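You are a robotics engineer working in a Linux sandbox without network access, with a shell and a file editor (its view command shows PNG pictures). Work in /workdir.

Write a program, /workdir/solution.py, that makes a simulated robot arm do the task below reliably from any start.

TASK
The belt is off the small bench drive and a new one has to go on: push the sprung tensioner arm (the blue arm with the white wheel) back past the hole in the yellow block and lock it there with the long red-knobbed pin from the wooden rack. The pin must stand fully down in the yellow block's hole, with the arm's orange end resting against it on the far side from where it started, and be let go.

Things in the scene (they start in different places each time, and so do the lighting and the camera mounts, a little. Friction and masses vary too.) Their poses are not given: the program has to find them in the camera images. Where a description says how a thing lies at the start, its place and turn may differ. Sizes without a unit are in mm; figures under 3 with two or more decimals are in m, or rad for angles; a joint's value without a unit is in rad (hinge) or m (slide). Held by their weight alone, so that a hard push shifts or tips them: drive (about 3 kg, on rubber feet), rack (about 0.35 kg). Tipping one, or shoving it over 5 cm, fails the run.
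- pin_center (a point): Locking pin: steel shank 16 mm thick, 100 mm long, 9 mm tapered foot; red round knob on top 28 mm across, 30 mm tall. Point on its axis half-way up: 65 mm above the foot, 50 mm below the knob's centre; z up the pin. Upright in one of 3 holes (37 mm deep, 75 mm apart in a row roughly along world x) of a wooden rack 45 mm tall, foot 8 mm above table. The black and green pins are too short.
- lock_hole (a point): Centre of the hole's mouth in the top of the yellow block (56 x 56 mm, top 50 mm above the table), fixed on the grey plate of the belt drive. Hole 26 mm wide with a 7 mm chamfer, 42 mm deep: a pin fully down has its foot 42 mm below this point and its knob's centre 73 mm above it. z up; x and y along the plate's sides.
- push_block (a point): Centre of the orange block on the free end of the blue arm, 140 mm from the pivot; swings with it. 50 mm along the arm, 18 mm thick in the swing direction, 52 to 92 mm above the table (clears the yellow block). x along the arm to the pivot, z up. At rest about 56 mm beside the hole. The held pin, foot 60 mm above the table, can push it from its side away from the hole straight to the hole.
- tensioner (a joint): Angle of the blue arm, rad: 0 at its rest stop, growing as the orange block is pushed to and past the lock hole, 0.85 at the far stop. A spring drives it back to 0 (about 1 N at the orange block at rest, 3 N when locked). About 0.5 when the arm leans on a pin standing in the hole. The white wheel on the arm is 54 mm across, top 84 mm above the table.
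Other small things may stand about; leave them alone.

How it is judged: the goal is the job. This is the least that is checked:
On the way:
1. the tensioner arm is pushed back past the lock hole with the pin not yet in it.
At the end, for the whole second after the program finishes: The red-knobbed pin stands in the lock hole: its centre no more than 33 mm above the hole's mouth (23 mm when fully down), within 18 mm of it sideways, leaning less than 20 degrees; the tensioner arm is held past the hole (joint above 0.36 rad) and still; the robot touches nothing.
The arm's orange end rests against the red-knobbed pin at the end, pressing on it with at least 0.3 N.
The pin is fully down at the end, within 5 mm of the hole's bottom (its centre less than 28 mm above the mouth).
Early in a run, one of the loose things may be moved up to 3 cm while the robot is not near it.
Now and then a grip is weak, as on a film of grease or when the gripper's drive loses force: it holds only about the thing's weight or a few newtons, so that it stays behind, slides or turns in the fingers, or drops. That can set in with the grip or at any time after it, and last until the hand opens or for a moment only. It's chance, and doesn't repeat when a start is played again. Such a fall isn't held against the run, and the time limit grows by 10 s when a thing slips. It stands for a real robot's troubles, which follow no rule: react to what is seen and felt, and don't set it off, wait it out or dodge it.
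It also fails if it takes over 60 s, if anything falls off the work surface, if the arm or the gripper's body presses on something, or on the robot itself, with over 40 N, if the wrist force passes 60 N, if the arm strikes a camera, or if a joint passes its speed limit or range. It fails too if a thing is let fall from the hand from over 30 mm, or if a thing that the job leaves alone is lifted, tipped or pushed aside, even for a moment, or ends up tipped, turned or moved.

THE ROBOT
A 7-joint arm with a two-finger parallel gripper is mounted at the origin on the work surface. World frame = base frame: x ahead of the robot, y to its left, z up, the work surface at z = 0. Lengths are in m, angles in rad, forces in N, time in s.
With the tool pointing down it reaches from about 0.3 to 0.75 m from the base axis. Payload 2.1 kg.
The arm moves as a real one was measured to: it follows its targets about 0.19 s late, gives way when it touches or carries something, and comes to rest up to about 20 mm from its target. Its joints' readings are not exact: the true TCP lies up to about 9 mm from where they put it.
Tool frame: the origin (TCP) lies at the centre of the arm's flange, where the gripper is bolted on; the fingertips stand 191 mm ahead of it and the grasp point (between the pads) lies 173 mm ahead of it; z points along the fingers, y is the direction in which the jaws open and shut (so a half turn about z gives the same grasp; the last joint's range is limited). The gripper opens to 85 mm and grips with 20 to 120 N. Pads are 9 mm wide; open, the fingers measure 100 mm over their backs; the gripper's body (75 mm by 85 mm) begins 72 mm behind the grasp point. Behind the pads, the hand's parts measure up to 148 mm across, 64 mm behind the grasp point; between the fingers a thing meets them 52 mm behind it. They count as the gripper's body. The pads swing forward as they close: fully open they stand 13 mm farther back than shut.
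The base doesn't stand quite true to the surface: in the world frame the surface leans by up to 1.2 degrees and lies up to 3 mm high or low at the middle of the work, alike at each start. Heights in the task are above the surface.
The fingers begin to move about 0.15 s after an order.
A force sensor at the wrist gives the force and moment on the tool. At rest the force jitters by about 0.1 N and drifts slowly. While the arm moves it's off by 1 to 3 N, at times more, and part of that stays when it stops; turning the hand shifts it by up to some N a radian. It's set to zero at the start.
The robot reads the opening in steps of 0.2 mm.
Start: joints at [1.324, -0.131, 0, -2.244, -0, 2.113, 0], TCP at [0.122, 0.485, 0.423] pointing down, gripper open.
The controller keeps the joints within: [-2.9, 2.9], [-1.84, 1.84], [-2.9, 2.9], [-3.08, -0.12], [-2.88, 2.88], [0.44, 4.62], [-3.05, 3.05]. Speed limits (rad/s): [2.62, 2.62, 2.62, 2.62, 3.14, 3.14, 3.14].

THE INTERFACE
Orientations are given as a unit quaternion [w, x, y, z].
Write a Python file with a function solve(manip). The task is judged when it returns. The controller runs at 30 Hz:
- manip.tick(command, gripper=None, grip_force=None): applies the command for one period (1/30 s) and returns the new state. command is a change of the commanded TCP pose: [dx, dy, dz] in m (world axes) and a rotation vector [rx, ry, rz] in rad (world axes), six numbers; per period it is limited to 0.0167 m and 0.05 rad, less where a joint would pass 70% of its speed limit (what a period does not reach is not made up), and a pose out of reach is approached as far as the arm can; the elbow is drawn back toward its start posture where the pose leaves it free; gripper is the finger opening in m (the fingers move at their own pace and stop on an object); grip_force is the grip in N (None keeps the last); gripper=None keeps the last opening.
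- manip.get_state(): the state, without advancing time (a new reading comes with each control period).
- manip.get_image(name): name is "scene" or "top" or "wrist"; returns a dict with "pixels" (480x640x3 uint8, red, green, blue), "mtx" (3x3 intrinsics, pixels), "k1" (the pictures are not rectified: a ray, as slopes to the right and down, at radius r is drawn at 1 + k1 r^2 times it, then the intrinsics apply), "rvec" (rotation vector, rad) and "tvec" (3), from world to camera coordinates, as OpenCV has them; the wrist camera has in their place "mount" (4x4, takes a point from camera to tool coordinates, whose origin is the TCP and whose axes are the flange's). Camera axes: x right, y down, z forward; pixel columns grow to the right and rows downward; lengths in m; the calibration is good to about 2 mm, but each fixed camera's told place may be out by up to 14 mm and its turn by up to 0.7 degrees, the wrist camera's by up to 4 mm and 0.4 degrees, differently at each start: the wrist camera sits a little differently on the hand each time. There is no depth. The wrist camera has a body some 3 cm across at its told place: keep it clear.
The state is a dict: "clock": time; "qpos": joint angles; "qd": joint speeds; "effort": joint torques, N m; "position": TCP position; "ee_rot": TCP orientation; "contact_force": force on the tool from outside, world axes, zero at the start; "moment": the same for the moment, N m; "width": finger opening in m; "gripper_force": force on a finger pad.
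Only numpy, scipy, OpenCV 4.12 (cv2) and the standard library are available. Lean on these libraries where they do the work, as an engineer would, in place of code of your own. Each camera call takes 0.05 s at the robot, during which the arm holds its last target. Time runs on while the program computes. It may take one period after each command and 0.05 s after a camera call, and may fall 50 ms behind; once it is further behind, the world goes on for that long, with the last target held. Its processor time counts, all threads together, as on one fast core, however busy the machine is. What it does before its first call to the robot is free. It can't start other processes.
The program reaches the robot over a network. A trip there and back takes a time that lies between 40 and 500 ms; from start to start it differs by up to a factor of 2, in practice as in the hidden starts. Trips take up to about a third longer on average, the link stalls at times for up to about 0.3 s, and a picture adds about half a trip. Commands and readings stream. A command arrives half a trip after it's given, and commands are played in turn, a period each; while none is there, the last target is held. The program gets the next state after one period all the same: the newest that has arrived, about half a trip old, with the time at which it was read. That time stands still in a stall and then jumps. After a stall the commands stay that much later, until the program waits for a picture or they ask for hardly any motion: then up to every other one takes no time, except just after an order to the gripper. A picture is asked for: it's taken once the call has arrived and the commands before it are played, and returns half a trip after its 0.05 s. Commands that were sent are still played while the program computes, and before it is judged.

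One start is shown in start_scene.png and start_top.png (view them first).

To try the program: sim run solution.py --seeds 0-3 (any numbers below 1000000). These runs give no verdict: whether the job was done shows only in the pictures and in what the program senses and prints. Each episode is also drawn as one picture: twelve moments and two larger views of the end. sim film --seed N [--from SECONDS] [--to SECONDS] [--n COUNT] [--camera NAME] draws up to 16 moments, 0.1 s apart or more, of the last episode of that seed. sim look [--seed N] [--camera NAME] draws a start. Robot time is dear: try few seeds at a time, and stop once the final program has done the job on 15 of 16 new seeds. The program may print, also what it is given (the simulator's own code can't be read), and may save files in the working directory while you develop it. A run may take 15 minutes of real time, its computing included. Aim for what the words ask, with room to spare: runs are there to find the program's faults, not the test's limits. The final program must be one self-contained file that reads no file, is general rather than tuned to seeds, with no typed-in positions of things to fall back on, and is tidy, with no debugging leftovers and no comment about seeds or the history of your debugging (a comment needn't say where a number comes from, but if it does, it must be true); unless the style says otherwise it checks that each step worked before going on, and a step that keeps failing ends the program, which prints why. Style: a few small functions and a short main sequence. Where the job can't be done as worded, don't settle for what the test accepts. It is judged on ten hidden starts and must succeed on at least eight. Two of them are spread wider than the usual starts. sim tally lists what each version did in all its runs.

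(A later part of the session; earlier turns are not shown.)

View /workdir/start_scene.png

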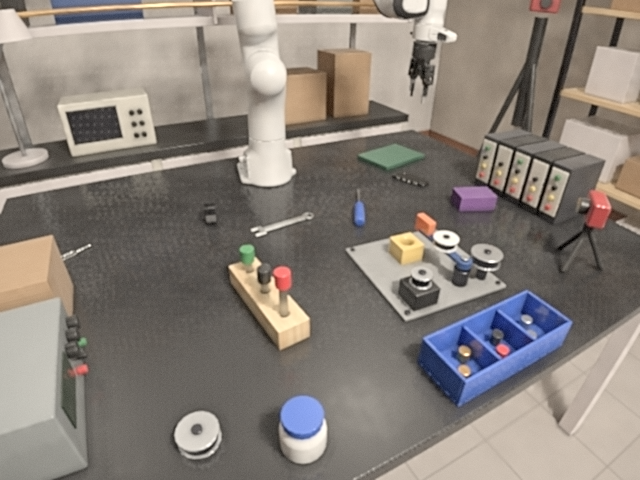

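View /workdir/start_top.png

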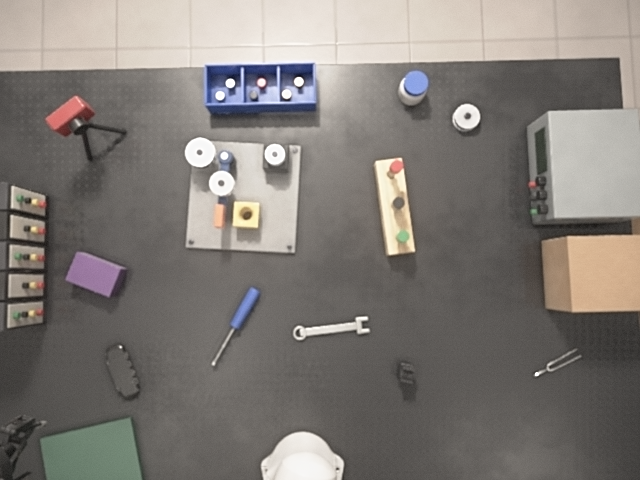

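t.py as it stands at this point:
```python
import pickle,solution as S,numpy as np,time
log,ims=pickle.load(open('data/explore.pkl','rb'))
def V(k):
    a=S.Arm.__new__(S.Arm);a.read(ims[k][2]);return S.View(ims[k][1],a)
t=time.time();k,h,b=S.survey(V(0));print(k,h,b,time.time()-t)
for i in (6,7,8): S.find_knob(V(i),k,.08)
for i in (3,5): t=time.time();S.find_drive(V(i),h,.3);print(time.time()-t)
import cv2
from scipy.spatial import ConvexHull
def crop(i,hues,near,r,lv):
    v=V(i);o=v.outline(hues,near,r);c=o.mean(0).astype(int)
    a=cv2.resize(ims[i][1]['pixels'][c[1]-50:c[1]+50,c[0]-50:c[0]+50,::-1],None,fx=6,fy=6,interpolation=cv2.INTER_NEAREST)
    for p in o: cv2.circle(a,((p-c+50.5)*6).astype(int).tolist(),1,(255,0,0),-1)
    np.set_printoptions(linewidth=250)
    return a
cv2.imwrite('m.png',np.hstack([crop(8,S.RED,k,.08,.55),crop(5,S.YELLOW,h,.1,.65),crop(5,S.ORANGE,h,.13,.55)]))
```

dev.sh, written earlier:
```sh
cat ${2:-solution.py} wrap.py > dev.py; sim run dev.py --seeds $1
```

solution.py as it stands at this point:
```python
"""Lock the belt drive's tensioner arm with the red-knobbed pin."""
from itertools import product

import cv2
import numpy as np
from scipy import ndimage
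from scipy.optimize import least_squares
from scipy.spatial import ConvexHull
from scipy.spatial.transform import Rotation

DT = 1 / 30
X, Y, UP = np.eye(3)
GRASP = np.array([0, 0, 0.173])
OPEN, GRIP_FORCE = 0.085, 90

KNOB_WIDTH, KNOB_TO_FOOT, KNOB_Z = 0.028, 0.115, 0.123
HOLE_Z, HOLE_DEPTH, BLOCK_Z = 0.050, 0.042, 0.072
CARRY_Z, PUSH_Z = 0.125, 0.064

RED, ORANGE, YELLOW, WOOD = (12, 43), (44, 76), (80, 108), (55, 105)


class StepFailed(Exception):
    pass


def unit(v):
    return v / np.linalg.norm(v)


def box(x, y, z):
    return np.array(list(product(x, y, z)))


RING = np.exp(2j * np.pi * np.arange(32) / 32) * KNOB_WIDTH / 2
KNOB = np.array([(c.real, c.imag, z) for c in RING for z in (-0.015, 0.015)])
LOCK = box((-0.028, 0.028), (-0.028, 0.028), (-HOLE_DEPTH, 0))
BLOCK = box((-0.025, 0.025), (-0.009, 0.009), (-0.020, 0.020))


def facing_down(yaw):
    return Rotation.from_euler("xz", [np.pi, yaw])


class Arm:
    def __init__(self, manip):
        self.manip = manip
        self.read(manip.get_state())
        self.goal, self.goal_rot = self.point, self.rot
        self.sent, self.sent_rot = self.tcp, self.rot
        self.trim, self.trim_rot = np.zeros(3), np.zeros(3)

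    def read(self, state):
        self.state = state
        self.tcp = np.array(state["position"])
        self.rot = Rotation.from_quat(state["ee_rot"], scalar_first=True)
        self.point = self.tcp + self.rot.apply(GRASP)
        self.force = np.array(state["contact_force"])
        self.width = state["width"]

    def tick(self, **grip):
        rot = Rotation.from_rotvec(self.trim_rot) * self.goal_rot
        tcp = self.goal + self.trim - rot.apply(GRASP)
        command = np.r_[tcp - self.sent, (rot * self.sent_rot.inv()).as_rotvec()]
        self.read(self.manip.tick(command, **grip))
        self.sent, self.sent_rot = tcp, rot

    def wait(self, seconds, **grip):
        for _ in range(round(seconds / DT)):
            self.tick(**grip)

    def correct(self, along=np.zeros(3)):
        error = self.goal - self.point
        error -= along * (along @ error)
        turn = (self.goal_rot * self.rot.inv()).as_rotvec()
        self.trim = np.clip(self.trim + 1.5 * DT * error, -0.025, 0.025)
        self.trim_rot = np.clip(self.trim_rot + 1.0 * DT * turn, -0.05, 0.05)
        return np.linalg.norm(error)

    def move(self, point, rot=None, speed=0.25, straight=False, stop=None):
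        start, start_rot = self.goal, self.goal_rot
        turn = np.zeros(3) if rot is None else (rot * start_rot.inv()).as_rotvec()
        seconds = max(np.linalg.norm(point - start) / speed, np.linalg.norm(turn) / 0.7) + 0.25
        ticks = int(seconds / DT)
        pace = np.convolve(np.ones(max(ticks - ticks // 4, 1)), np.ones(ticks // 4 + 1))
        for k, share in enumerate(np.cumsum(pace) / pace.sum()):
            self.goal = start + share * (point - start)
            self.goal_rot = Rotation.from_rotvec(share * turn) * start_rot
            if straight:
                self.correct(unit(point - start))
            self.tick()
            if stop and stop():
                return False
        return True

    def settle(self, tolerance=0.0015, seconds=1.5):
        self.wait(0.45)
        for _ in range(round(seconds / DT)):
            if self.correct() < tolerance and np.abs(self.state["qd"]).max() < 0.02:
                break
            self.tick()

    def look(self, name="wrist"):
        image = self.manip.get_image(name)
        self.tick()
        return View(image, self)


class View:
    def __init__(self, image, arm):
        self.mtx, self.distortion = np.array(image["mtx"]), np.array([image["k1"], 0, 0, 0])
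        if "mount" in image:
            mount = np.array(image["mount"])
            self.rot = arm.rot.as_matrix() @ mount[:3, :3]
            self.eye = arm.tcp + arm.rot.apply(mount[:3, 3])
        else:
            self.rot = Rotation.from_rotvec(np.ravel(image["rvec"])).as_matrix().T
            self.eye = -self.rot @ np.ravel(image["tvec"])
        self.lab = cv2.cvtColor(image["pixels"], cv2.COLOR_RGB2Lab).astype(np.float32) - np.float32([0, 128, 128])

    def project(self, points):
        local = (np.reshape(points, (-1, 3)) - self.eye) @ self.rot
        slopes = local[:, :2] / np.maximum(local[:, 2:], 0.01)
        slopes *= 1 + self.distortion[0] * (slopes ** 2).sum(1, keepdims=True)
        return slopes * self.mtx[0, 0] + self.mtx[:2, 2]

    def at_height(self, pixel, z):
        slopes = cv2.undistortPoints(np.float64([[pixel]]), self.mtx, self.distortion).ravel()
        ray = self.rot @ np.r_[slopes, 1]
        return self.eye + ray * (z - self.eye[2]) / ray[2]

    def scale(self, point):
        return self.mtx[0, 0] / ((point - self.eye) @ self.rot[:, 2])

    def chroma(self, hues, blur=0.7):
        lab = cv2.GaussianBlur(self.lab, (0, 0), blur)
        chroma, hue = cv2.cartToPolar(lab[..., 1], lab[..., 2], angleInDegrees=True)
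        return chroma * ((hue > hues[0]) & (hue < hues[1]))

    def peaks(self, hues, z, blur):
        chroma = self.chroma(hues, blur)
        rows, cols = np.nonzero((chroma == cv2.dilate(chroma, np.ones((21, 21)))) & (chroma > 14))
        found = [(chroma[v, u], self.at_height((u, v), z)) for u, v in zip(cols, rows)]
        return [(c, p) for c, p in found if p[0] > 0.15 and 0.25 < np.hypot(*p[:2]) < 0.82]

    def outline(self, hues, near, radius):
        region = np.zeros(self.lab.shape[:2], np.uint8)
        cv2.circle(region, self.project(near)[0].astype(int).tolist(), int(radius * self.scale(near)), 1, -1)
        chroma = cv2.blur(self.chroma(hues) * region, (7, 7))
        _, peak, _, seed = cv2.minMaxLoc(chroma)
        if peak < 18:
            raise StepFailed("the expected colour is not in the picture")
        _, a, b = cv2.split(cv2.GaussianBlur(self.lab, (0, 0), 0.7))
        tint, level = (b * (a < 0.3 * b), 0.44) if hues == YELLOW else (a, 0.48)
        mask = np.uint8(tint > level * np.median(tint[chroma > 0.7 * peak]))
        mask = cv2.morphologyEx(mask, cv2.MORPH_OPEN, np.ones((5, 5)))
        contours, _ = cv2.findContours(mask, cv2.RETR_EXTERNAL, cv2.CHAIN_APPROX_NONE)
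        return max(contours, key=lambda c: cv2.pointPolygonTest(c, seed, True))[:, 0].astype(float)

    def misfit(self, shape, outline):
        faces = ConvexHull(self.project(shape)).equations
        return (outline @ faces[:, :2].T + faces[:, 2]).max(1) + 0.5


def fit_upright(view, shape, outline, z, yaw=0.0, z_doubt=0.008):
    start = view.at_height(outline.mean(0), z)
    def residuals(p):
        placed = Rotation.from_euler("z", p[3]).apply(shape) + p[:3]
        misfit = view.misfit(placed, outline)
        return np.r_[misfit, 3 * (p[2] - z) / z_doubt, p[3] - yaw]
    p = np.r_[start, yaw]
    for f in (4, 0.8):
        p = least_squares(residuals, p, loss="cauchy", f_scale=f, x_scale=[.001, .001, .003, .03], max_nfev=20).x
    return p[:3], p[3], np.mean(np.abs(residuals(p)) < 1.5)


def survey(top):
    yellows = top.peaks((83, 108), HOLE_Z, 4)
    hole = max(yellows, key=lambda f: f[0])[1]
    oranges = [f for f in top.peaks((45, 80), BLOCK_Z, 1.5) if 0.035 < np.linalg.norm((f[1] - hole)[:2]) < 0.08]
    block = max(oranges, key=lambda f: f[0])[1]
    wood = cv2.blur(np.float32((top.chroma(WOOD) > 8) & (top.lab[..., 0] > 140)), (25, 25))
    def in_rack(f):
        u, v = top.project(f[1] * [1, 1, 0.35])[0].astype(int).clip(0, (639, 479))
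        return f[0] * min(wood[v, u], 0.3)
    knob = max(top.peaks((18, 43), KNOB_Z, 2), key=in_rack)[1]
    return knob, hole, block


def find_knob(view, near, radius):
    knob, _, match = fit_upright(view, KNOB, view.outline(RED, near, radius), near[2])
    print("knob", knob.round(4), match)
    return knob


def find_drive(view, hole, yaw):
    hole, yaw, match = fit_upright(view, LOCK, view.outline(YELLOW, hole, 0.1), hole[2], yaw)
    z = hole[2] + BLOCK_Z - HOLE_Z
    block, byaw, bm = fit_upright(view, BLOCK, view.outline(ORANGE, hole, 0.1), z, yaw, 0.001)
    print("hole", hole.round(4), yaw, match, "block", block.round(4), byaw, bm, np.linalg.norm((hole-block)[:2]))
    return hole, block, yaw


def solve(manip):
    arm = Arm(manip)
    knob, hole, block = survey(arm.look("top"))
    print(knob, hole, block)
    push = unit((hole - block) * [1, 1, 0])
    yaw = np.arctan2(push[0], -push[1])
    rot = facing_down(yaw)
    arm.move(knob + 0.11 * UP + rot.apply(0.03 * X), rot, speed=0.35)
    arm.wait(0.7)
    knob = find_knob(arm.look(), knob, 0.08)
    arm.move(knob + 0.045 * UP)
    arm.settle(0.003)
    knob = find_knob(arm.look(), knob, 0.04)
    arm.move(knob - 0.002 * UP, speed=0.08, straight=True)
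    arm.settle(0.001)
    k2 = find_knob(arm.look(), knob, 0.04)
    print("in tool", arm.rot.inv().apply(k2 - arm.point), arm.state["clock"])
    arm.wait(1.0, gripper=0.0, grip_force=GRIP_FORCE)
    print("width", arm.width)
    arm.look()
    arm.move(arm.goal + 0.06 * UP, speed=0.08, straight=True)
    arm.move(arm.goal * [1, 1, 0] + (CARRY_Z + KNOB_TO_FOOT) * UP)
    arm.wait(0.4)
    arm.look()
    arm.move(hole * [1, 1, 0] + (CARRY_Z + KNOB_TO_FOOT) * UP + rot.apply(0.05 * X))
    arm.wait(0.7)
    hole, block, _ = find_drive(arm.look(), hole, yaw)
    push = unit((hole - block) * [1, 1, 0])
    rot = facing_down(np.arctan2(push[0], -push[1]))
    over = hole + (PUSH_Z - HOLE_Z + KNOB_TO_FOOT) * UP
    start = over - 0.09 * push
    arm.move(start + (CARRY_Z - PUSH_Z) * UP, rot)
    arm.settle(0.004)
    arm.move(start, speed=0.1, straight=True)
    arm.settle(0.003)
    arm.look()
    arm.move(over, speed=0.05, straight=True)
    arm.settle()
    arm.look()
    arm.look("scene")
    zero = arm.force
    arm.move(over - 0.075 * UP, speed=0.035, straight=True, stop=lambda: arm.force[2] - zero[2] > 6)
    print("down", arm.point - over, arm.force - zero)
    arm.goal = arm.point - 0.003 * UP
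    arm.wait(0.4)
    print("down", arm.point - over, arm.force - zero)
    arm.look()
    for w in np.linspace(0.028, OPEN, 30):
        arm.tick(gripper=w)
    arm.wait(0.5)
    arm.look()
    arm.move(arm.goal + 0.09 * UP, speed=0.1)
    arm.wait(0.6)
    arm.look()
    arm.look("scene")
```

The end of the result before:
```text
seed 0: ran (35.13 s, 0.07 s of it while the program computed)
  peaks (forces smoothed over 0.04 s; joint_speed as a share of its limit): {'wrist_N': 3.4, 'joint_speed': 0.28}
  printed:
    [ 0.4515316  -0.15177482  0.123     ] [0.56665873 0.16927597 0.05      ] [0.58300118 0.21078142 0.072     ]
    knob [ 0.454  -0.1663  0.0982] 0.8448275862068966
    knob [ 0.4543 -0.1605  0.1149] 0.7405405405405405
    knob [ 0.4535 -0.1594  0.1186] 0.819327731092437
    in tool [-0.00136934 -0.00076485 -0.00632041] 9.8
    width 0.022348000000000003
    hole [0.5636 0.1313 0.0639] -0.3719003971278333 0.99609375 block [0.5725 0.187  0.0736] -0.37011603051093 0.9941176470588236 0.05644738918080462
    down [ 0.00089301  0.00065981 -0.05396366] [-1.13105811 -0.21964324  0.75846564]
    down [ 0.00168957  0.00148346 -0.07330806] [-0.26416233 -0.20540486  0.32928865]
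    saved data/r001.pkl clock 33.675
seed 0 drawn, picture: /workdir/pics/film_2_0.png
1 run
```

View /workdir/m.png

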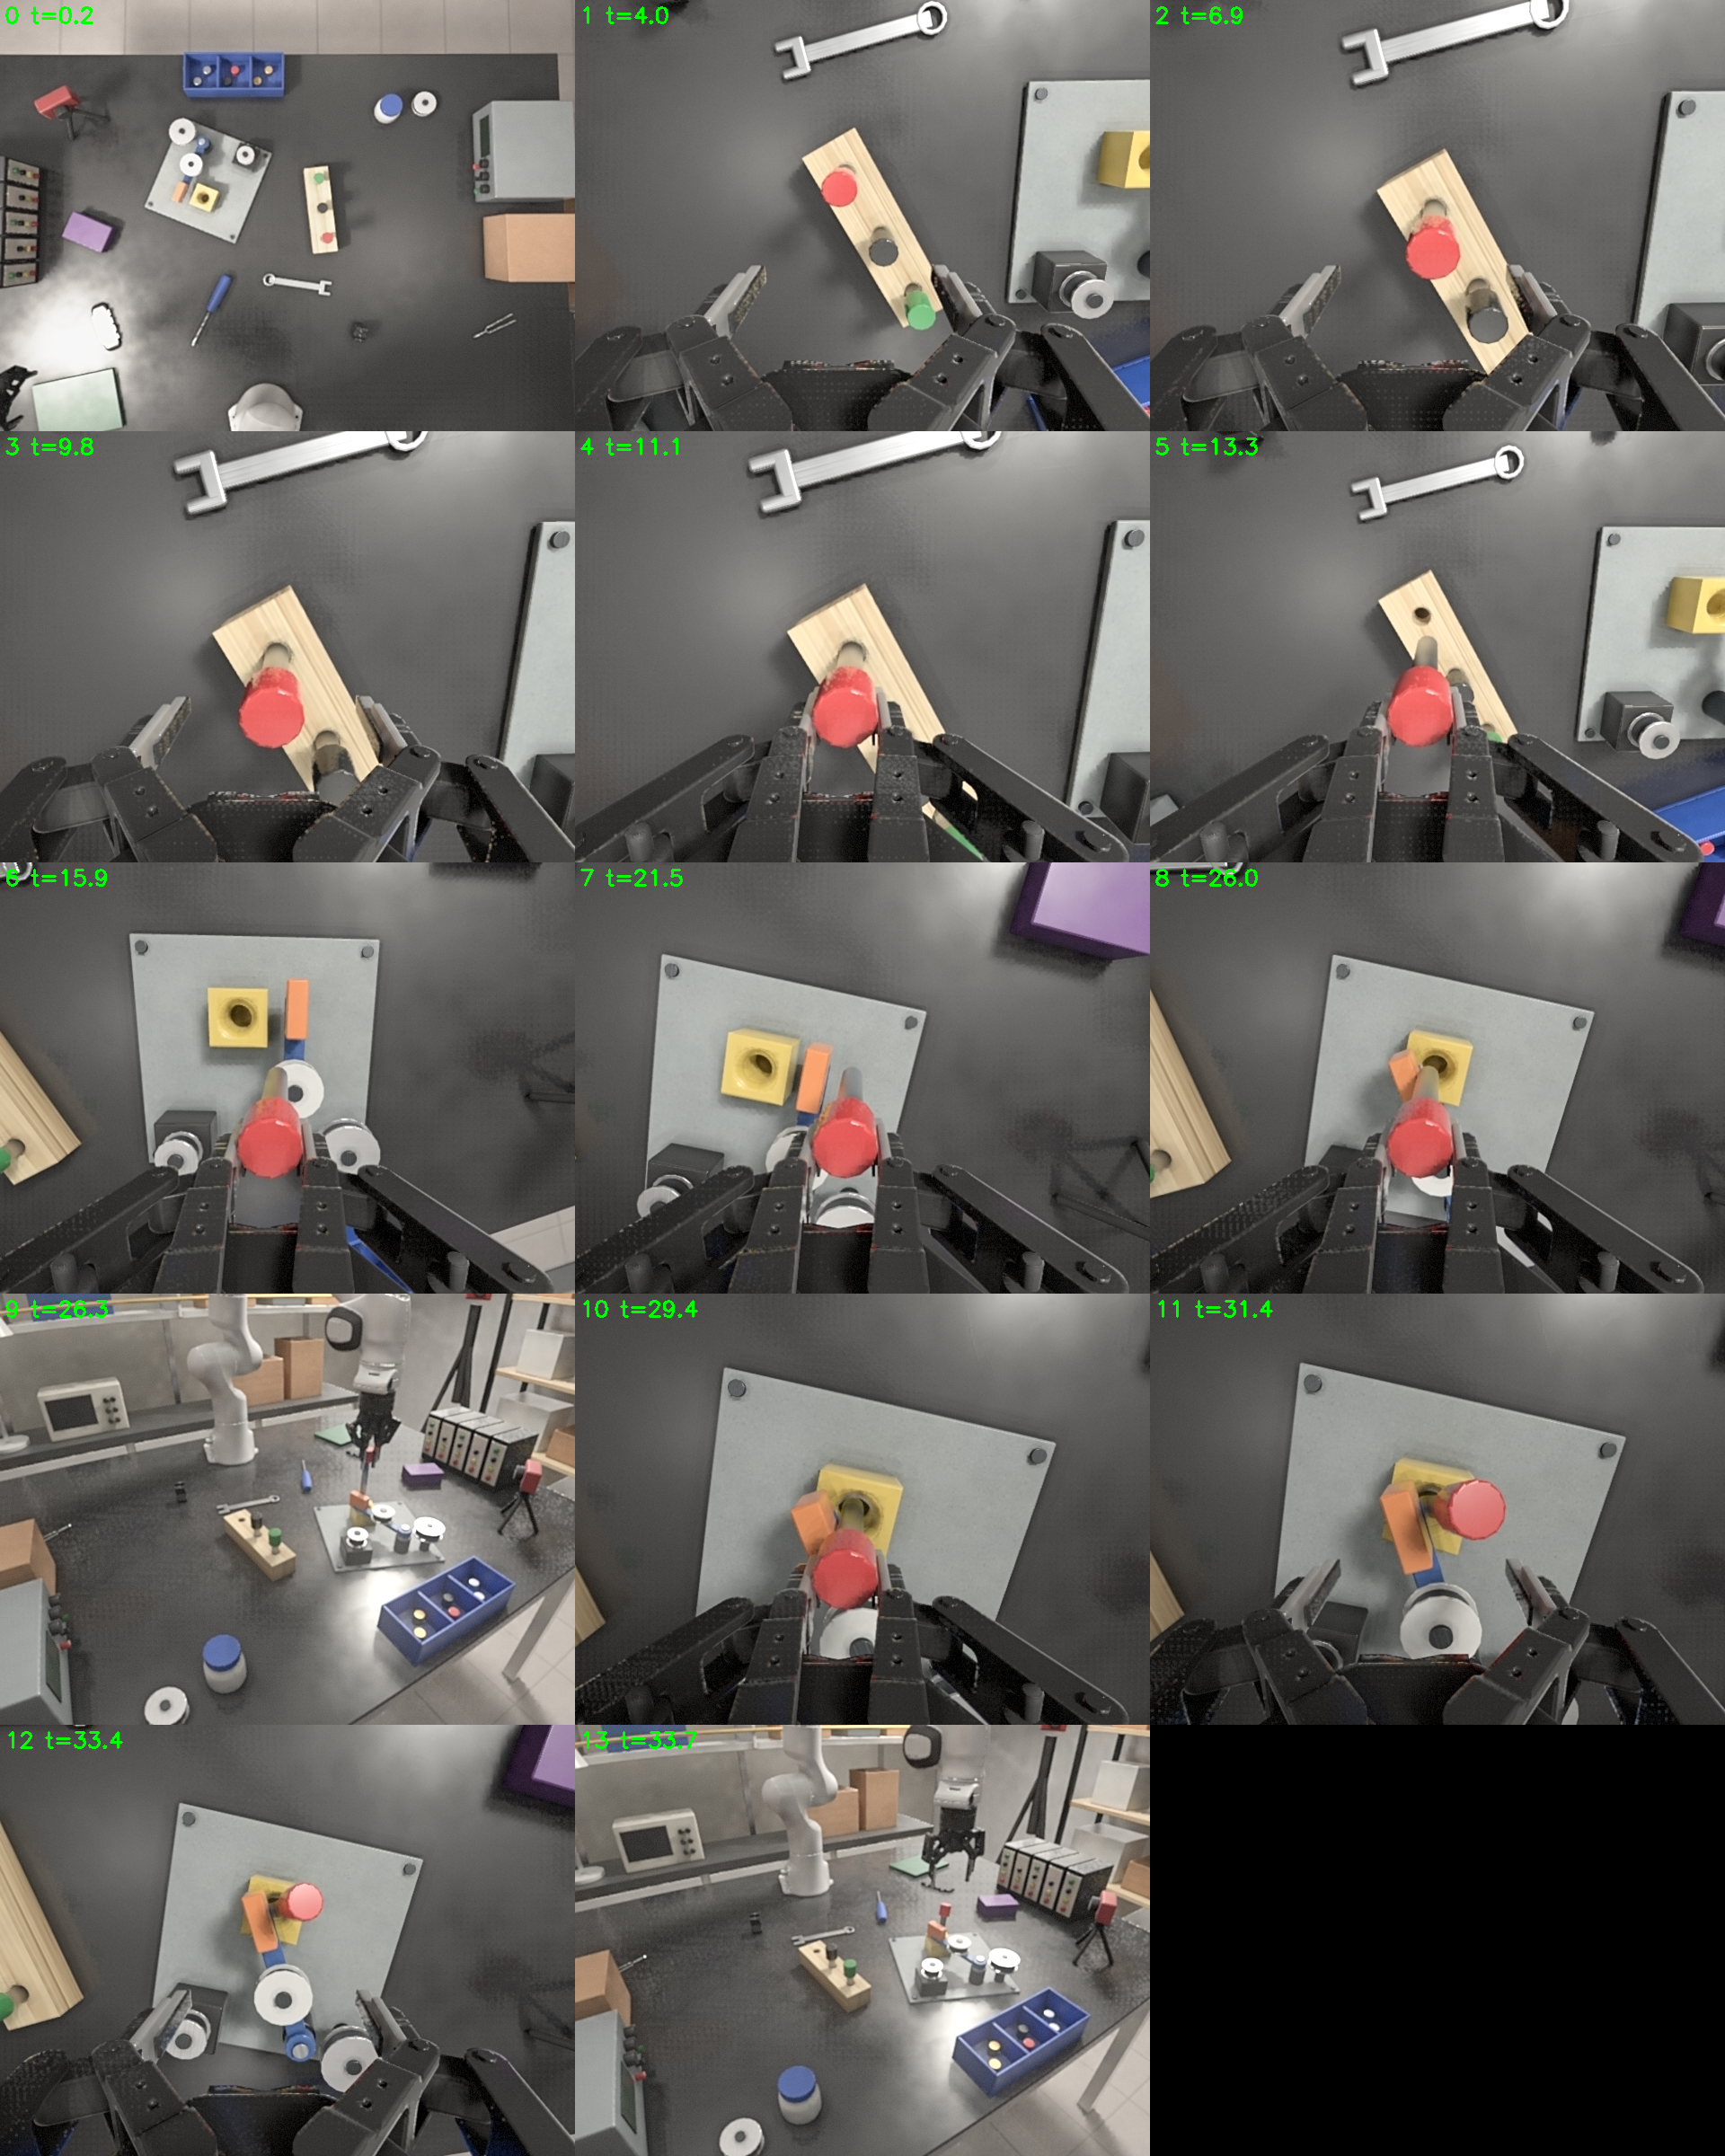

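```bash
cd /workdir; python3 - <<'E'
s=open('solution.py').read()
s=s.replace('''        return max(contours, key=lambda c: cv2.pointPolygonTest(c, seed, True))[:, 0].astype(float)
''','''        return self.sharpen(max(contours, key=lambda c: cv2.pointPolygonTest(c, seed, True))[:, 0].astype(float))

    def sharpen(self, contour):
        """Colour is blurred in the pictures: move a contour onto the brightness edge beside it."""
        along = ndimage.gaussian_filter1d(contour, 3, axis=0, order=1, mode="wrap")
        normal = along[:, ::-1] * [1, -1] / (np.linalg.norm(along, axis=1, keepdims=True) + 1e-9)
        offsets = np.arange(-3.5, 3.6, 0.25)
        samples = contour[:, None] + offsets[:, None] * normal[:, None]
        light = ndimage.map_coordinates(self.lab[..., 0], [samples[..., 1], samples[..., 0]], order=1, mode="nearest")
        edge = np.abs(ndimage.gaussian_filter(light, (1, 2), order=(0, 1), mode=("wrap", "nearest")))
        best = (edge * np.exp(-(offsets / 3.5) ** 2)).argmax(1)
        rows = np.arange(len(contour))
        return np.where(edge[rows, best, None] > 1.5, samples[rows, best], contour)
''').replace(".max(1) + 0.5",".max(1)")
open('solution.py','w').write(s)
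E
cat > lib.py <<'E'
import pickle,solution as S,numpy as np,time,cv2
from scipy.spatial import ConvexHull
from scipy.spatial.transform import Rotation as R
np.set_printoptions(precision=4,suppress=True,linewidth=200)
class Run:
    def __init__(s,n): s.log,s.ims=pickle.load(open(f'data/r{n:03d}.pkl','rb'))
    def arm(s,k):
        a=S.Arm.__new__(S.Arm);a.read(s.log[s.ims[k][2]][2]);return a
    def V(s,k): return S.View(s.ims[k][1],s.arm(k))
    def crop(s,k,o,shape=None,h=60,z=5):
        c=o.mean(0).astype(int)
        im=cv2.copyMakeBorder(s.ims[k][1]['pixels'],h,h,h,h,0)
        a=cv2.resize(im[c[1]:c[1]+2*h,c[0]:c[0]+2*h,::-1],None,fx=z,fy=z,interpolation=cv2.INTER_CUBIC)
        for p in o: cv2.circle(a,((p-c+h+.5)*z).astype(int).tolist(),1,(255,0,0),-1)
        if shape is not None:
            q=s.V(k).project(shape);q=q[ConvexHull(q).vertices]
            cv2.polylines(a,[((q-c+h+.5)*z).astype(np.int32)],True,(0,255,0),1)
        return a
def grid(I,n=3):
    I=list(I)
    while len(I)%n:I.append(I[0]*0)
    cv2.imwrite('m.png',np.vstack([np.hstack(I[i:i+n]) for i in range(0,len(I),n)]))
E
cat > t.py <<'E'
from lib import *
r=Run(1);I=[]
for k in (1,2,3,4):
    v=r.V(k);n=np.array([.454,-.16,.123]);o=v.outline(S.RED,n,.05);p,y,m=S.fit_upright(v,S.KNOB,o,.123,z_doubt=.05);print(p,m,r.arm(k).point);I.append(r.crop(k,o,S.KNOB+p))
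for k in (6,7):
    v=r.V(k);n=np.array([.5636,.1313,.05]);o=v.outline(S.YELLOW,n,.05);p,y,m=S.fit_upright(v,S.LOCK,o,.05,-.37,z_doubt=.05);print(p,m);I.append(r.crop(k,o,R.from_euler('z',y).apply(S.LOCK)+p))
print(r.arm(10).point)
grid(I)
for c,k,s in r.log[::10]: print(round(s['clock'],2),s['position'],s['contact_force'].round(1),s['moment'].round(2),round(s['width'],4),round(s['gripper_force'],1))
E
python3 t.py
```

View /workdir/m.png

```text
[ 0.4557 -0.1674  0.0907] 0.7327586206896551 [ 0.4737 -0.161   0.2313]
[ 0.4538 -0.16    0.1157] 0.745945945945946 [ 0.4545 -0.1664  0.1426]
[ 0.4538 -0.1593  0.118 ] 0.7605042016806722 [ 0.4545 -0.1606  0.1123]
[ 0.4534 -0.16    0.1192] 0.634453781512605 [ 0.4552 -0.1608  0.1127]
[0.5641 0.13   0.0562] 1.0
[0.5668 0.1325 0.056 ] 0.9717314487632509
[0.567  0.1335 0.1239]
0.23 [0.1222 0.4849 0.4208] [ 0.2  0.  -0.1] [-0. -0.  0.] 0.0855 0.0
0.62 [0.1223 0.4848 0.4208] [-0.4  0.1  0. ] [ 0.01  0.02 -0.  ] 0.0855 0.0
0.96 [0.1384 0.4687 0.414 ] [-1.3  0.2 -0.5] [0.1  0.03 0.  ] 0.0855 0.0
1.29 [0.1868 0.3982 0.4135] [-0.3 -0.2 -0.2] [ 0.08 -0.04 -0.01] 0.0855 0.0
1.62 [0.2512 0.2854 0.413 ] [ 3.3 -0.1  1.5] [-0.03 -0.13 -0.02] 0.0855 0.0
1.97 [0.3082 0.1683 0.4115] [ 5.7 -4.  -0.3] [-0.07 -0.17 -0.04] 0.0855 0.0
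2.29 [0.3517 0.0592 0.4089] [ 5.9 -3.8  0.5] [-0.16 -0.16 -0.06] 0.0855 0.0
2.63 [ 0.4029 -0.0493  0.4114] [ 5.4 -7.1  0.2] [-0.25 -0.21 -0.09] 0.0855 0.0
2.97 [ 0.4492 -0.1286  0.4081] [ 6.  -8.2  0.9] [-0.3  -0.23 -0.08] 0.0855 0.0
3.28 [ 0.4712 -0.1595  0.4036] [ 5.5 -9.4 -0.1] [-0.31 -0.24 -0.09] 0.0855 0.0
3.63 [ 0.4744 -0.1593  0.4035] [ 4.6 -8.7 -0.5] [-0.25 -0.21 -0.09] 0.0855 0.0
4.25 [ 0.4741 -0.1597  0.404 ] [ 5.  -8.6  0.2] [-0.24 -0.22 -0.08] 0.0855 0.0
4.58 [ 0.4694 -0.1628  0.3741] [ 5.7 -8.9  0.4] [-0.26 -0.23 -0.09] 0.0855 0.0
4.91 [ 0.4546 -0.165   0.3161] [ 5.3 -9.  -1.3] [-0.25 -0.2  -0.08] 0.0855 0.0
5.25 [ 0.4545 -0.1647  0.3128] [ 4.8 -9.2  0. ] [-0.25 -0.24 -0.09] 0.0855 0.0
5.58 [ 0.4546 -0.1649  0.3131] [ 4.9 -8.8  0.1] [-0.25 -0.23 -0.08] 0.0855 0.0
5.92 [ 0.4548 -0.1655  0.3134] [ 5.2 -8.7 -0. ] [-0.26 -0.23 -0.08] 0.0855 0.0
6.25 [ 0.4549 -0.1659  0.3137] [ 4.9 -8.6 -0.1] [-0.25 -0.22 -0.09] 0.0855 0.0
6.86 [ 0.4548 -0.1664  0.3156] [ 4.8 -8.6 -0. ] [-0.25 -0.21 -0.09] 0.0855 0.0
7.19 [ 0.4548 -0.1663  0.3159] [ 5.  -8.5  0.1] [-0.26 -0.2  -0.09] 0.0855 0.0
7.53 [ 0.4542 -0.1631  0.3101] [ 5.3 -8.3  0.4] [-0.25 -0.2  -0.09] 0.0855 0.0
7.86 [ 0.4536 -0.1601  0.293 ] [ 5.4 -8.6  0.3] [-0.25 -0.22 -0.09] 0.0855 0.0
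8.2 [ 0.4536 -0.1606  0.2921] [ 5.2 -8.6  0.1] [-0.26 -0.22 -0.09] 0.0855 0.0
8.53 [ 0.4538 -0.1606  0.2919] [ 5.1 -8.4  0.2] [-0.25 -0.22 -0.09] 0.0855 0.0
8.86 [ 0.4541 -0.1606  0.2889] [ 4.9 -8.6 -0.3] [-0.25 -0.22 -0.09] 0.0855 0.0
9.19 [ 0.4544 -0.1607  0.2862] [ 5.  -8.9  0.2] [-0.26 -0.2  -0.09] 0.0855 0.0
9.83 [ 0.4544 -0.1607  0.2853] [ 5.  -8.8  0.2] [-0.26 -0.21 -0.09] 0.0855 0.0
10.17 [ 0.4544 -0.1607  0.2853] [ 4.9 -8.6  0. ] [-0.26 -0.22 -0.08] 0.0744 0.0
10.5 [ 0.4544 -0.1606  0.2853] [ 4.7 -8.9  4.9] [-0.32 -0.06 -0.07] 0.0248 22.4
11.09 [ 0.4546 -0.1609  0.2857] [ 4.7 -8.5  3. ] [-0.22 -0.05 -0.09] 0.0223 81.4
11.45 [ 0.4546 -0.1609  0.2857] [ 4.5 -8.6  3. ] [-0.23 -0.05 -0.09] 0.0223 81.4
11.77 [ 0.4547 -0.1607  0.2887] [ 4.4 -9.1 -2.4] [-0.29  0.02 -0.09] 0.0223 81.8
12.1 [ 0.4534 -0.1614  0.3137] [ 4.3 -9.  -2.5] [-0.38  0.06 -0.09] 0.0223 81.6
12.43 [ 0.4537 -0.1601  0.3351] [ 4.7 -8.  -2.6] [-0.27 -0.21 -0.1 ] 0.0223 81.6
12.78 [ 0.4563 -0.1612  0.3824] [ 4.2 -8.4 -1. ] [-0.28 -0.23 -0.1 ] 0.0223 81.6
13.37 [ 0.4539 -0.1604  0.4041] [ 5.1 -8.5 -1.7] [-0.28 -0.19 -0.1 ] 0.0223 81.6
13.69 [ 0.455  -0.1574  0.4042] [ 5.  -9.  -1.6] [-0.35 -0.17 -0.1 ] 0.0223 81.6
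14.04 [ 0.4754 -0.1051  0.4052] [ 4.5 -8.4 -1.5] [-0.34 -0.15 -0.1 ] 0.0223 81.6
14.37 [ 0.5158 -0.0185  0.406 ] [ 4.7 -8.5 -1.6] [-0.25 -0.2  -0.1 ] 0.0223 81.6
14.7 [0.5568 0.0639 0.4059] [ 5.2 -8.5 -2.4] [-0.3  -0.18 -0.1 ] 0.0223 81.6
15.03 [0.5933 0.1346 0.4047] [ 5.3 -7.9 -1.7] [-0.19 -0.25 -0.09] 0.0223 81.6
15.37 [0.607  0.1494 0.402 ] [ 5.3 -8.5 -2. ] [-0.29 -0.23 -0.09] 0.0223 81.6
15.97 [0.6082 0.1478 0.4027] [ 5.2 -8.1 -1.8] [-0.28 -0.21 -0.09] 0.0223 81.6
16.3 [0.6071 0.1521 0.4027] [  5.8 -10.6  -2. ] [-0.45 -0.27 -0.1 ] 0.0223 81.6
16.63 [0.588  0.2082 0.408 ] [ 5.5 -5.9 -2. ] [-0.1  -0.17 -0.08] 0.0223 81.7
16.95 [0.5797 0.2247 0.4148] [ 5.5 -7.5 -1.7] [-0.23 -0.22 -0.09] 0.0223 81.6
17.29 [0.5813 0.2203 0.4144] [ 5.3 -7.3 -1.8] [-0.23 -0.23 -0.09] 0.0223 81.6
17.63 [0.5791 0.2191 0.4183] [ 5.5 -6.6 -2.4] [-0.23 -0.23 -0.07] 0.0223 81.6
17.97 [0.5761 0.2187 0.4246] [ 5.4 -6.9 -1.4] [-0.21 -0.25 -0.07] 0.0223 81.6
18.28 [0.5746 0.2186 0.4272] [ 5.7 -7.2 -2. ] [-0.21 -0.24 -0.08] 0.0223 81.6
18.63 [0.5745 0.219  0.4281] [ 5.5 -7.2 -2.1] [-0.2  -0.25 -0.07] 0.0223 81.6
18.97 [0.5747 0.2192 0.4266] [ 5.4 -6.9 -1.3] [-0.19 -0.26 -0.07] 0.0223 81.7
19.29 [0.5756 0.2198 0.3988] [ 4.8 -7.4 -1.9] [-0.18 -0.27 -0.07] 0.0223 81.7
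19.63 [0.5779 0.2207 0.3737] [ 5.5 -6.7 -2.2] [-0.17 -0.29 -0.06] 0.0223 81.7
19.97 [0.5782 0.2209 0.3735] [ 5.5 -7.3 -1.5] [-0.17 -0.28 -0.08] 0.0223 81.7
20.28 [0.5787 0.2211 0.3736] [ 5.3 -7.4 -1.6] [-0.18 -0.28 -0.07] 0.0223 81.7
20.63 [0.5782 0.2208 0.3704] [ 5.6 -7.5 -2. ] [-0.19 -0.28 -0.06] 0.0223 81.7
20.96 [0.5779 0.2206 0.3669] [ 5.5 -7.3 -1.7] [-0.19 -0.26 -0.06] 0.0223 81.7
21.61 [0.5779 0.2204 0.365 ] [ 5.3 -7.  -1.7] [-0.2  -0.26 -0.08] 0.0223 81.7
21.94 [0.5781 0.2196 0.3648] [ 5.5 -6.6 -1.3] [-0.18 -0.26 -0.07] 0.0223 81.7
22.15 [0.5789 0.2157 0.3634] [ 5.3 -6.7 -2. ] [-0.18 -0.26 -0.07] 0.0223 81.7
22.59 [0.5806 0.2049 0.3595] [ 5.6 -5.5 -1.6] [ 0.28 -0.38 -0.1 ] 0.0223 81.7
22.94 [0.5775 0.1903 0.361 ] [ 5.2 -4.6 -1.7] [ 0.43 -0.36 -0.1 ] 0.0223 81.8
23.27 [0.5726 0.1714 0.3645] [ 5.5 -5.1 -2. ] [ 0.54 -0.41 -0.11] 0.0223 82.1
23.61 [0.5672 0.1532 0.3689] [ 6.1 -4.8 -1.4] [ 0.64 -0.36 -0.1 ] 0.0223 82.2
23.94 [0.5632 0.1432 0.3713] [ 6.4 -4.8 -0.6] [ 0.65 -0.39 -0.1 ] 0.0223 82.2
24.06 [0.5626 0.1426 0.3713] [ 5.8 -4.7 -1. ] [ 0.66 -0.39 -0.1 ] 0.0223 82.2
24.61 [0.5625 0.1418 0.3712] [ 6.2 -4.3  0.3] [ 0.73 -0.34 -0.11] 0.0223 82.3
24.93 [0.5625 0.1364 0.3696] [ 5.3 -4.2  0.2] [ 0.74 -0.22 -0.11] 0.0223 82.5
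25.27 [0.5625 0.131  0.367 ] [ 5.3 -4.6  0.7] [ 0.77 -0.17 -0.1 ] 0.0223 82.5
26.33 [0.5612 0.1269 0.3628] [ 5.4 -4.5 -1. ] [ 0.76 -0.21 -0.11] 0.0223 82.2
26.66 [0.5613 0.1269 0.3628] [ 5.2 -4.3 -0.8] [ 0.75 -0.16 -0.11] 0.0223 82.3
26.92 [0.5608 0.1267 0.3615] [ 5.1 -4.4 -1. ] [ 0.76 -0.11 -0.11] 0.0223 82.3
27.32 [0.5596 0.1264 0.3548] [ 5.2 -4.3 -1.3] [ 0.74 -0.08 -0.11] 0.0223 82.3
27.67 [0.5604 0.1272 0.3442] [ 4.5 -4.6 -1.2] [ 0.66 -0.07 -0.11] 0.0223 81.9
28.0 [0.5625 0.1292 0.3293] [ 5.1 -4.6 -0.9] [ 0.72 -0.07 -0.1 ] 0.0223 82.0
28.32 [0.5642 0.1309 0.3157] [ 4.9 -4.4 -0.8] [ 0.69 -0.09 -0.11] 0.0223 81.8
28.42 [0.5646 0.1312 0.3119] [ 4.3 -4.6 -0.5] [ 0.68 -0.1  -0.11] 0.0223 81.8
29.0 [0.5655 0.1322 0.2933] [ 5.4 -4.5 -0.8] [ 0.69 -0.1  -0.11] 0.0223 81.8
29.67 [0.5658 0.1326 0.2974] [ 4.8 -4.5 -2.3] [ 0.66 -0.06 -0.1 ] 0.0223 81.8
30.0 [0.5663 0.132  0.3001] [ 5.3 -7.  -0.3] [-0.21 -0.2  -0.08] 0.0414 0.0
30.32 [0.5664 0.1318 0.3011] [ 5.3 -7.2  0. ] [-0.21 -0.19 -0.08] 0.0606 0.0
30.67 [0.5664 0.1318 0.301 ] [ 5.4 -7.2  0.2] [-0.22 -0.2  -0.08] 0.0723 0.0
31.41 [0.5664 0.1318 0.3011] [ 5.4 -7.   0.3] [-0.21 -0.21 -0.08] 0.085 0.0
31.73 [0.5664 0.1318 0.3014] [ 5.6 -6.8  0.2] [-0.21 -0.2  -0.08] 0.085 0.0
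32.07 [0.5677 0.1322 0.3204] [ 5.5 -6.6  0.4] [-0.21 -0.19 -0.08] 0.085 0.0
32.4 [0.5671 0.1321 0.342 ] [ 5.4 -6.8 -0.3] [-0.21 -0.19 -0.08] 0.085 0.0
32.74 [0.5677 0.1322 0.3782] [ 5.8 -6.6  0.8] [-0.2  -0.19 -0.08] 0.085 0.0
33.08 [0.5668 0.1318 0.3927] [ 5.7 -7.  -0.1] [-0.22 -0.2  -0.08] 0.085 0.0
```

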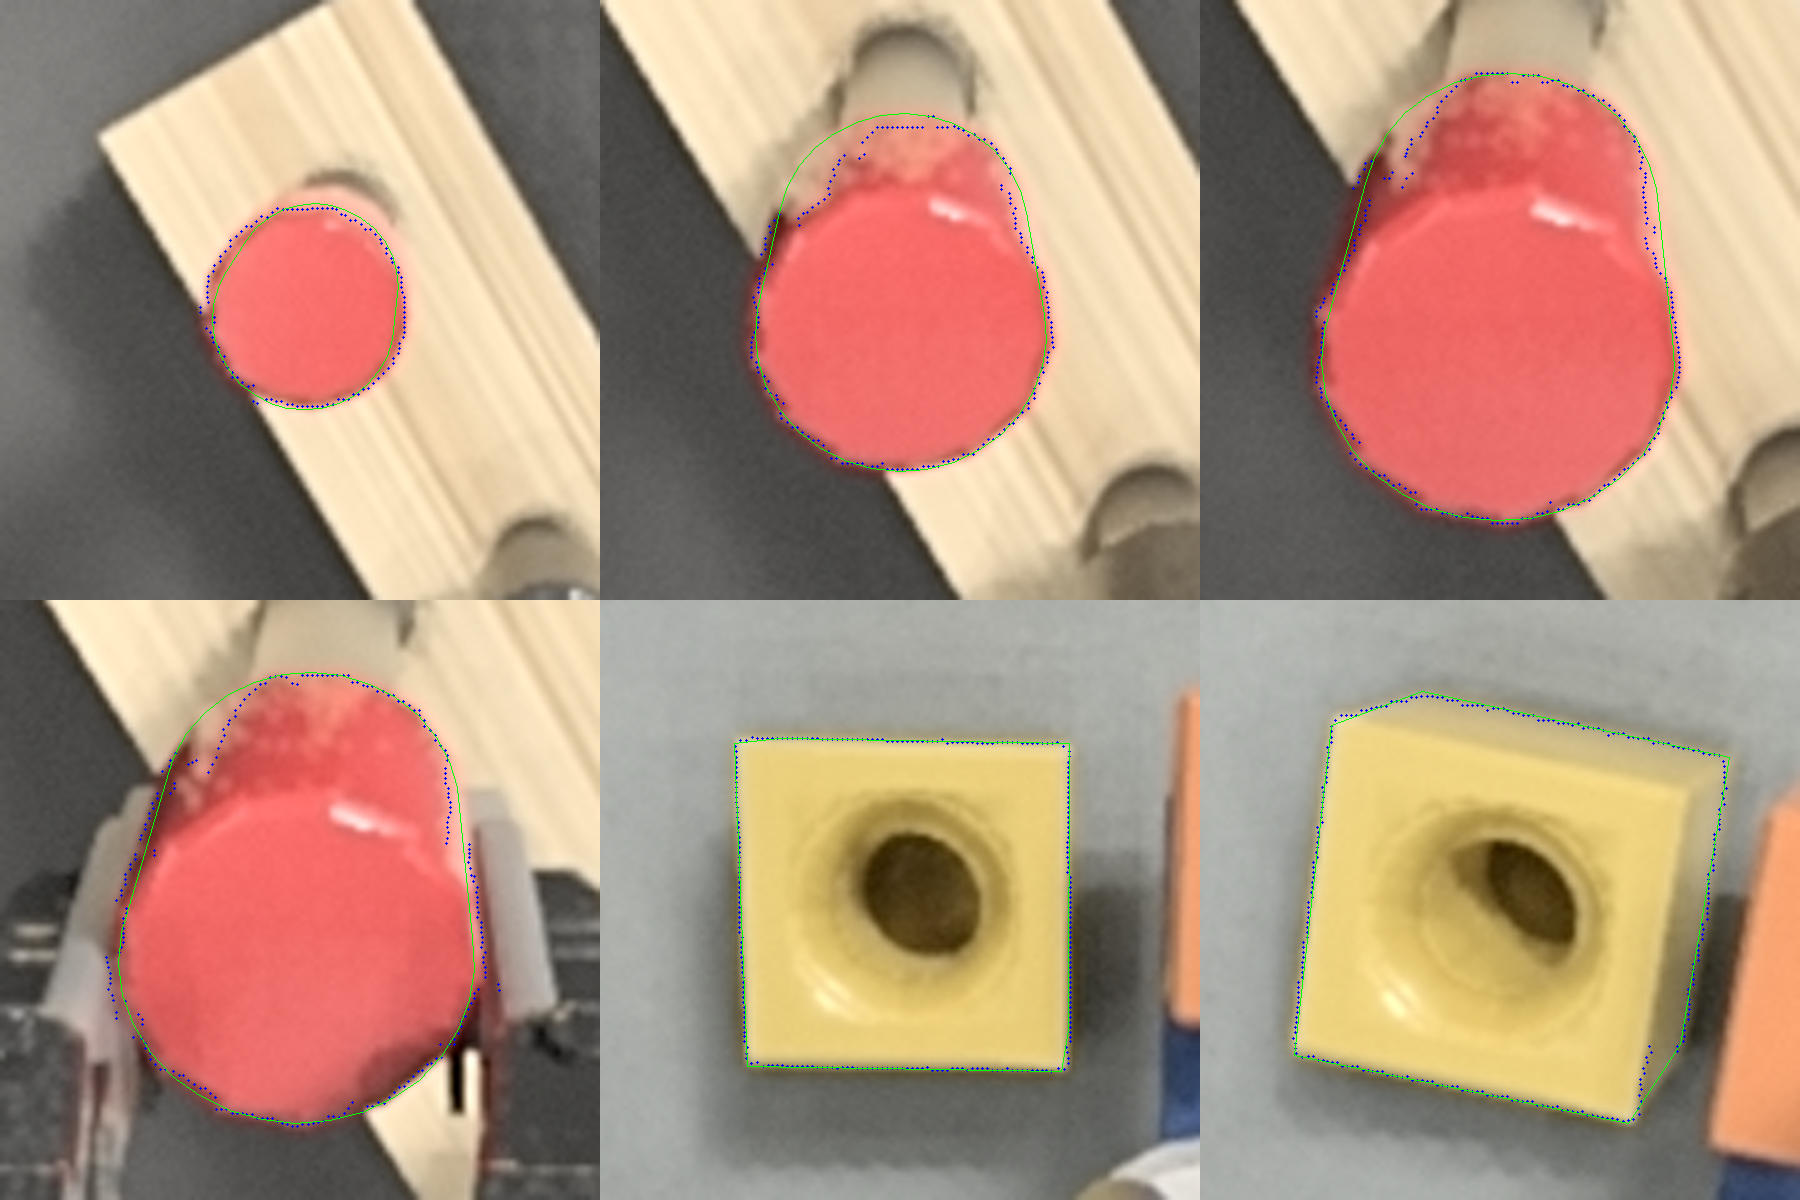

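```bash
cd /workdir; python3 - <<'E'
s=open('solution.py').read()
a=s.index('def fit_upright');b=s.index('def survey')
s=s[:a]+'''def fit_upright(view, shape, outline, z, yaw=0.0, z_doubt=0.008):
    def misfit(p):
        return view.misfit(Rotation.from_euler("z", p[3]).apply(shape) + p[:3], outline)

    def residuals(p, pixels):
        error = misfit(p)
        reach = pixels * np.where(error > 0, 1.5, 0.6)
        return np.r_[error / np.sqrt(1 + (error / reach) ** 2), 2 * (p[2] - z) / z_doubt, p[3] - yaw]

    p = np.r_[view.at_height(outline.mean(0), z), yaw]
    for pixels in (6, 1.2):
        p = least_squares(residuals, p, args=(pixels,), x_scale=[.001, .001, .003, .03], max_nfev=20).x
    return p[:3], p[3], np.mean(np.abs(misfit(p)) < 1.5)


'''+s[b:]
s=s.replace("1.5 * DT * error","2.0 * DT * error")
s=s.replace('''    arm.move(knob + 0.045 * UP)
    arm.settle(0.003)
    knob = find_knob(arm.look(), knob, 0.04)
    arm.move(knob - 0.002 * UP, speed=0.08, straight=True)
    arm.settle(0.001)
''','''    knob[2] = KNOB_Z
    arm.move(knob + 0.045 * UP)
    arm.wait(0.4)
    knob = find_knob(arm.look(), knob, 0.04)
    arm.move(knob - 0.003 * UP, speed=0.08, straight=True)
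    arm.settle(0.0015)
''').replace("knob + 0.11 * UP + rot.apply(0.03 * X)","knob + 0.09 * UP")
s=s.replace("    arm.settle(0.004)\n","    arm.wait(0.3)\n")
s=s.replace('''    arm.look("scene")
    zero''','''    zero''').replace("over - 0.075 * UP","over - 0.1 * UP").replace("arm.goal = arm.point - 0.003 * UP","arm.goal = arm.goal + 0.004 * UP; print('bottom hole z', arm.point[2] + knob_off - KNOB_TO_FOOT + HOLE_DEPTH)")
s=s.replace("    arm.wait(1.0, gr","    knob_off = k2[2] - arm.point[2]\n    arm.wait(0.9, gr")
s=s.replace("over = hole + (PUSH_Z - HOLE_Z + KNOB_TO_FOOT) * UP","over = hole + (PUSH_Z - HOLE_Z + KNOB_TO_FOOT - knob_off) * UP")
open('solution.py','w').write(s)
E
python3 t.py | head -6; bash dev.sh 1-6
```

```text
[ 0.4501 -0.1626  0.1164] 0.6578947368421053 [ 0.4737 -0.161   0.2313]
[ 0.4516 -0.1591  0.1204] 0.6612021857923497 [ 0.4545 -0.1664  0.1426]
[ 0.4529 -0.159   0.1197] 0.7076271186440678 [ 0.4545 -0.1606  0.1123]
[ 0.4496 -0.1583  0.1258] 0.5254237288135594 [ 0.4552 -0.1608  0.1127]
[0.5641 0.1301 0.0565] 1.0
[0.5666 0.1329 0.0569] 0.9679715302491103
seed 1: ran (29.5 s)
  peaks (forces smoothed over 0.04 s; joint_speed as a share of its limit): {'wrist_N': 10.18, 'joint_speed': 0.4}
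  printed:
    [ 0.50090646 -0.26292954  0.123     ] [0.54217514 0.12531455 0.05      ] [0.50548698 0.15945253 0.072     ]
    knob [ 0.5191 -0.2854  0.1192] 0.6693548387096774
    knob [ 0.52   -0.2846  0.1223] 0.6481481481481481
    knob [ 0.5172 -0.2822  0.1203] 0.7117117117117117
    in tool [-0.00029029 -0.00638038  0.00019178] 7.8667
    width 0.024311000000000003
    hole [0.5918 0.081  0.0551] 0.37637292308113474 0.922077922077922 block [0.5582 0.1299 0.0769] 0.35581130554279816 0.8843537414965986 0.0593291892426488
    down [ 6.41340795e-04 -8.52762310e-05 -6.00432969e-02] [-2.01808566  0.30158398 11.96967238]
    bottom hole z 0.05106410152672613
    down [ 0.00119611  0.00056344 -0.06008107] [-2.48204411 -0.34454205 10.11669769]
    saved data/r002.pkl clock 28.1167
seed 2: ran (31.6 s, 0.07 s of it while the program computed)
  peaks (forces smoothed over 0.04 s; joint_speed as a share of its limit): {'wrist_N': 12.33, 'joint_speed': 0.43}
  printed:
    [ 0.58647244 -0.29643845  0.123     ] [ 0.4853048  -0.00441519  0.05      ] [0.48331255 0.04611841 0.072     ]
    knob [ 0.58   -0.3004  0.1183] 0.7131147540983607
    knob [ 0.5806 -0.299   0.1201] 0.7077922077922078
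    knob [ 0.5821 -0.2989  0.1213] 0.771551724137931
    in tool [-0.00016908 -0.00084568 -0.00285786] 8.4333
    width 0.023707000000000002
    hole [ 0.4807 -0.0059  0.0539] -0.3126742446842044 1.0 block [0.4869 0.0495 0.0758] -0.30264077619973256 0.64 0.05572316186450136
    down [ 0.00144685  0.00051671 -0.062311  ] [ 0.14498038 -0.12112118  6.92274327]
    bottom hole z 0.04763783866785438
    down [ 0.00222446  0.00028534 -0.0624786 ] [-2.83425294  0.34274366 12.87616514]
    saved data/r005.pkl clock 30.15
seed 3: ran (29.62 s, 0.08 s of it while the program computed)
  peaks (forces smoothed over 0.04 s; joint_speed as a share of its limit): {'wrist_N': 10.2, 'joint_speed': 0.35}
  printed:
    [ 0.47071011 -0.23146024  0.123     ] [0.40785305 0.14186684 0.05      ] [0.39313608 0.18899113 0.072     ]
    knob [ 0.475  -0.2256  0.1184] 0.7226890756302521
    knob [ 0.4749 -0.2253  0.12  ] 0.7266666666666667
    knob [ 0.4744 -0.2237  0.1239] 0.690677966101695
    in tool [-0.00181724 -0.00217888 -0.00885074] 7.8167
    width 0.025217000000000003
    hole [0.4484 0.1302 0.0618] 0.08010245932536403 0.7124463519313304 block [0.4301 0.1823 0.0837] 0.08701949964202829 0.5657894736842105 0.05529284710378644
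    down [ 0.00143798  0.00040257 -0.06460089] [-1.66098554 -0.58674088 15.43757516]
    bottom hole z 0.05322056522336941
    down [ 0.00212633  0.00064346 -0.06446158] [-3.09356704 -0.67516123 11.41115035]
    saved data/r003.pkl clock 28.225
seed 4: ran (30.89 s, 0.1 s of it while the program computed)
  peaks (forces smoothed over 0.04 s; joint_speed as a share of its limit): {'wrist_N': 7.85, 'joint_speed': 0.49}
  printed:
    [ 0.54473585 -0.40871234  0.123     ] [0.55201768 0.09460151 0.05      ] [0.56069117 0.14082058 0.072     ]
    knob [ 0.5576 -0.4176  0.1175] 0.8321167883211679
    knob [ 0.5585 -0.4179  0.1211] 0.7380952380952381
    knob [ 0.5568 -0.4161  0.1208] 0.7201834862385321
    in tool [-0.00595623 -0.00350939 -0.00108137] 8.65
    width 0.023405000000000002
    hole [0.5898 0.066  0.0564] -0.32325999578948084 0.6203703703703703 block [0.5927 0.1214 0.0784] -0.2627806457479477 0.6 0.05556139513580815
    down [ 0.00167614 -0.00064183 -0.06176207] [-1.93721452 -0.57205794  6.10440632]
    bottom hole z 0.05067834394941428
    down [ 0.00197518 -0.00063834 -0.06179348] [-2.22465317 -0.60447382  8.14432996]
    saved data/r004.pkl clock 29.5
seed 5: ran (31.94 s)
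  peaks (forces smoothed over 0.04 s; joint_speed as a share of its limit): {'wrist_N': 10.39, 'joint_speed': 0.44}
  printed:
    [ 0.54387279 -0.32636772  0.123     ] [0.46519631 0.26690254 0.05      ] [0.47200208 0.30868236 0.072     ]
    knob [ 0.5489 -0.3317  0.1181] 0.6923076923076923
    knob [ 0.5476 -0.3305  0.1215] 0.5864197530864198
    knob [ 0.5503 -0.3299  0.1203] 0.6515837104072398
    in tool [-0.00059561 -0.00226339 -0.00013468] 8.3333
    width 0.025519000000000003
    hole [0.4431 0.2672 0.0581] -0.15807317043538535 1.0 block [0.4397 0.3217 0.08  ] -0.1406311704876115 0.5602409638554217 0.054585228565176676
    down [ 0.00136635  0.00074287 -0.0652615 ] [-0.7687524  -1.82957869 15.96965088]
    bottom hole z 0.04878958169420718
    down [ 0.00208326  0.00125164 -0.06516925] [-1.83343183 -1.75818688 11.12619081]
    saved data/r006.pkl clock 30.5083
seed 6: ran (32.16 s, 0.16 s of it while the program computed)
  peaks (forces smoothed over 0.04 s; joint_speed as a share of its limit): {'wrist_N': 12.71, 'joint_speed': 0.37}
  printed:
    [ 0.56780042 -0.21148975  0.123     ] [0.42595677 0.13082891 0.05      ] [0.43438973 0.18007473 0.072     ]
    knob [ 0.5765 -0.2128  0.122 ] 0.875
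    knob [ 0.576  -0.2126  0.1245] 0.8470588235294118
    knob [ 0.5736 -0.2114  0.1279] 0.7777777777777778
    in tool [-0.00175185 -0.0004978  -0.00487995] 8.35
    width 0.025217000000000003
    hole [0.4676 0.1206 0.0607] -0.07974823389151123 0.676595744680851 block [0.4577 0.1754 0.0826] -0.028250737976597193 0.5253164556962026 0.05560172933932057
    down [ 0.00105469 -0.00038132 -0.06184184] [-4.16293377 -0.60221355 21.77758933]
    bottom hole z 0.05488092014061855
    down [ 1.75490876e-03 -8.44333611e-05 -6.18943076e-02] [-4.0411347  -0.91512871 13.47465798]
    saved data/r007.pkl clock 30.7167
seed 1 drawn, picture: /workdir/pics/film_8_1.png
seed 2 drawn, picture: /workdir/pics/film_8_2.png
seed 3 drawn, picture: /workdir/pics/film_8_3.png
seed 4 drawn, picture: /workdir/pics/film_8_4.png
seed 5 drawn, picture: /workdir/pics/film_8_5.png
seed 6 drawn, picture: /workdir/pics/film_8_6.png
6 run
```

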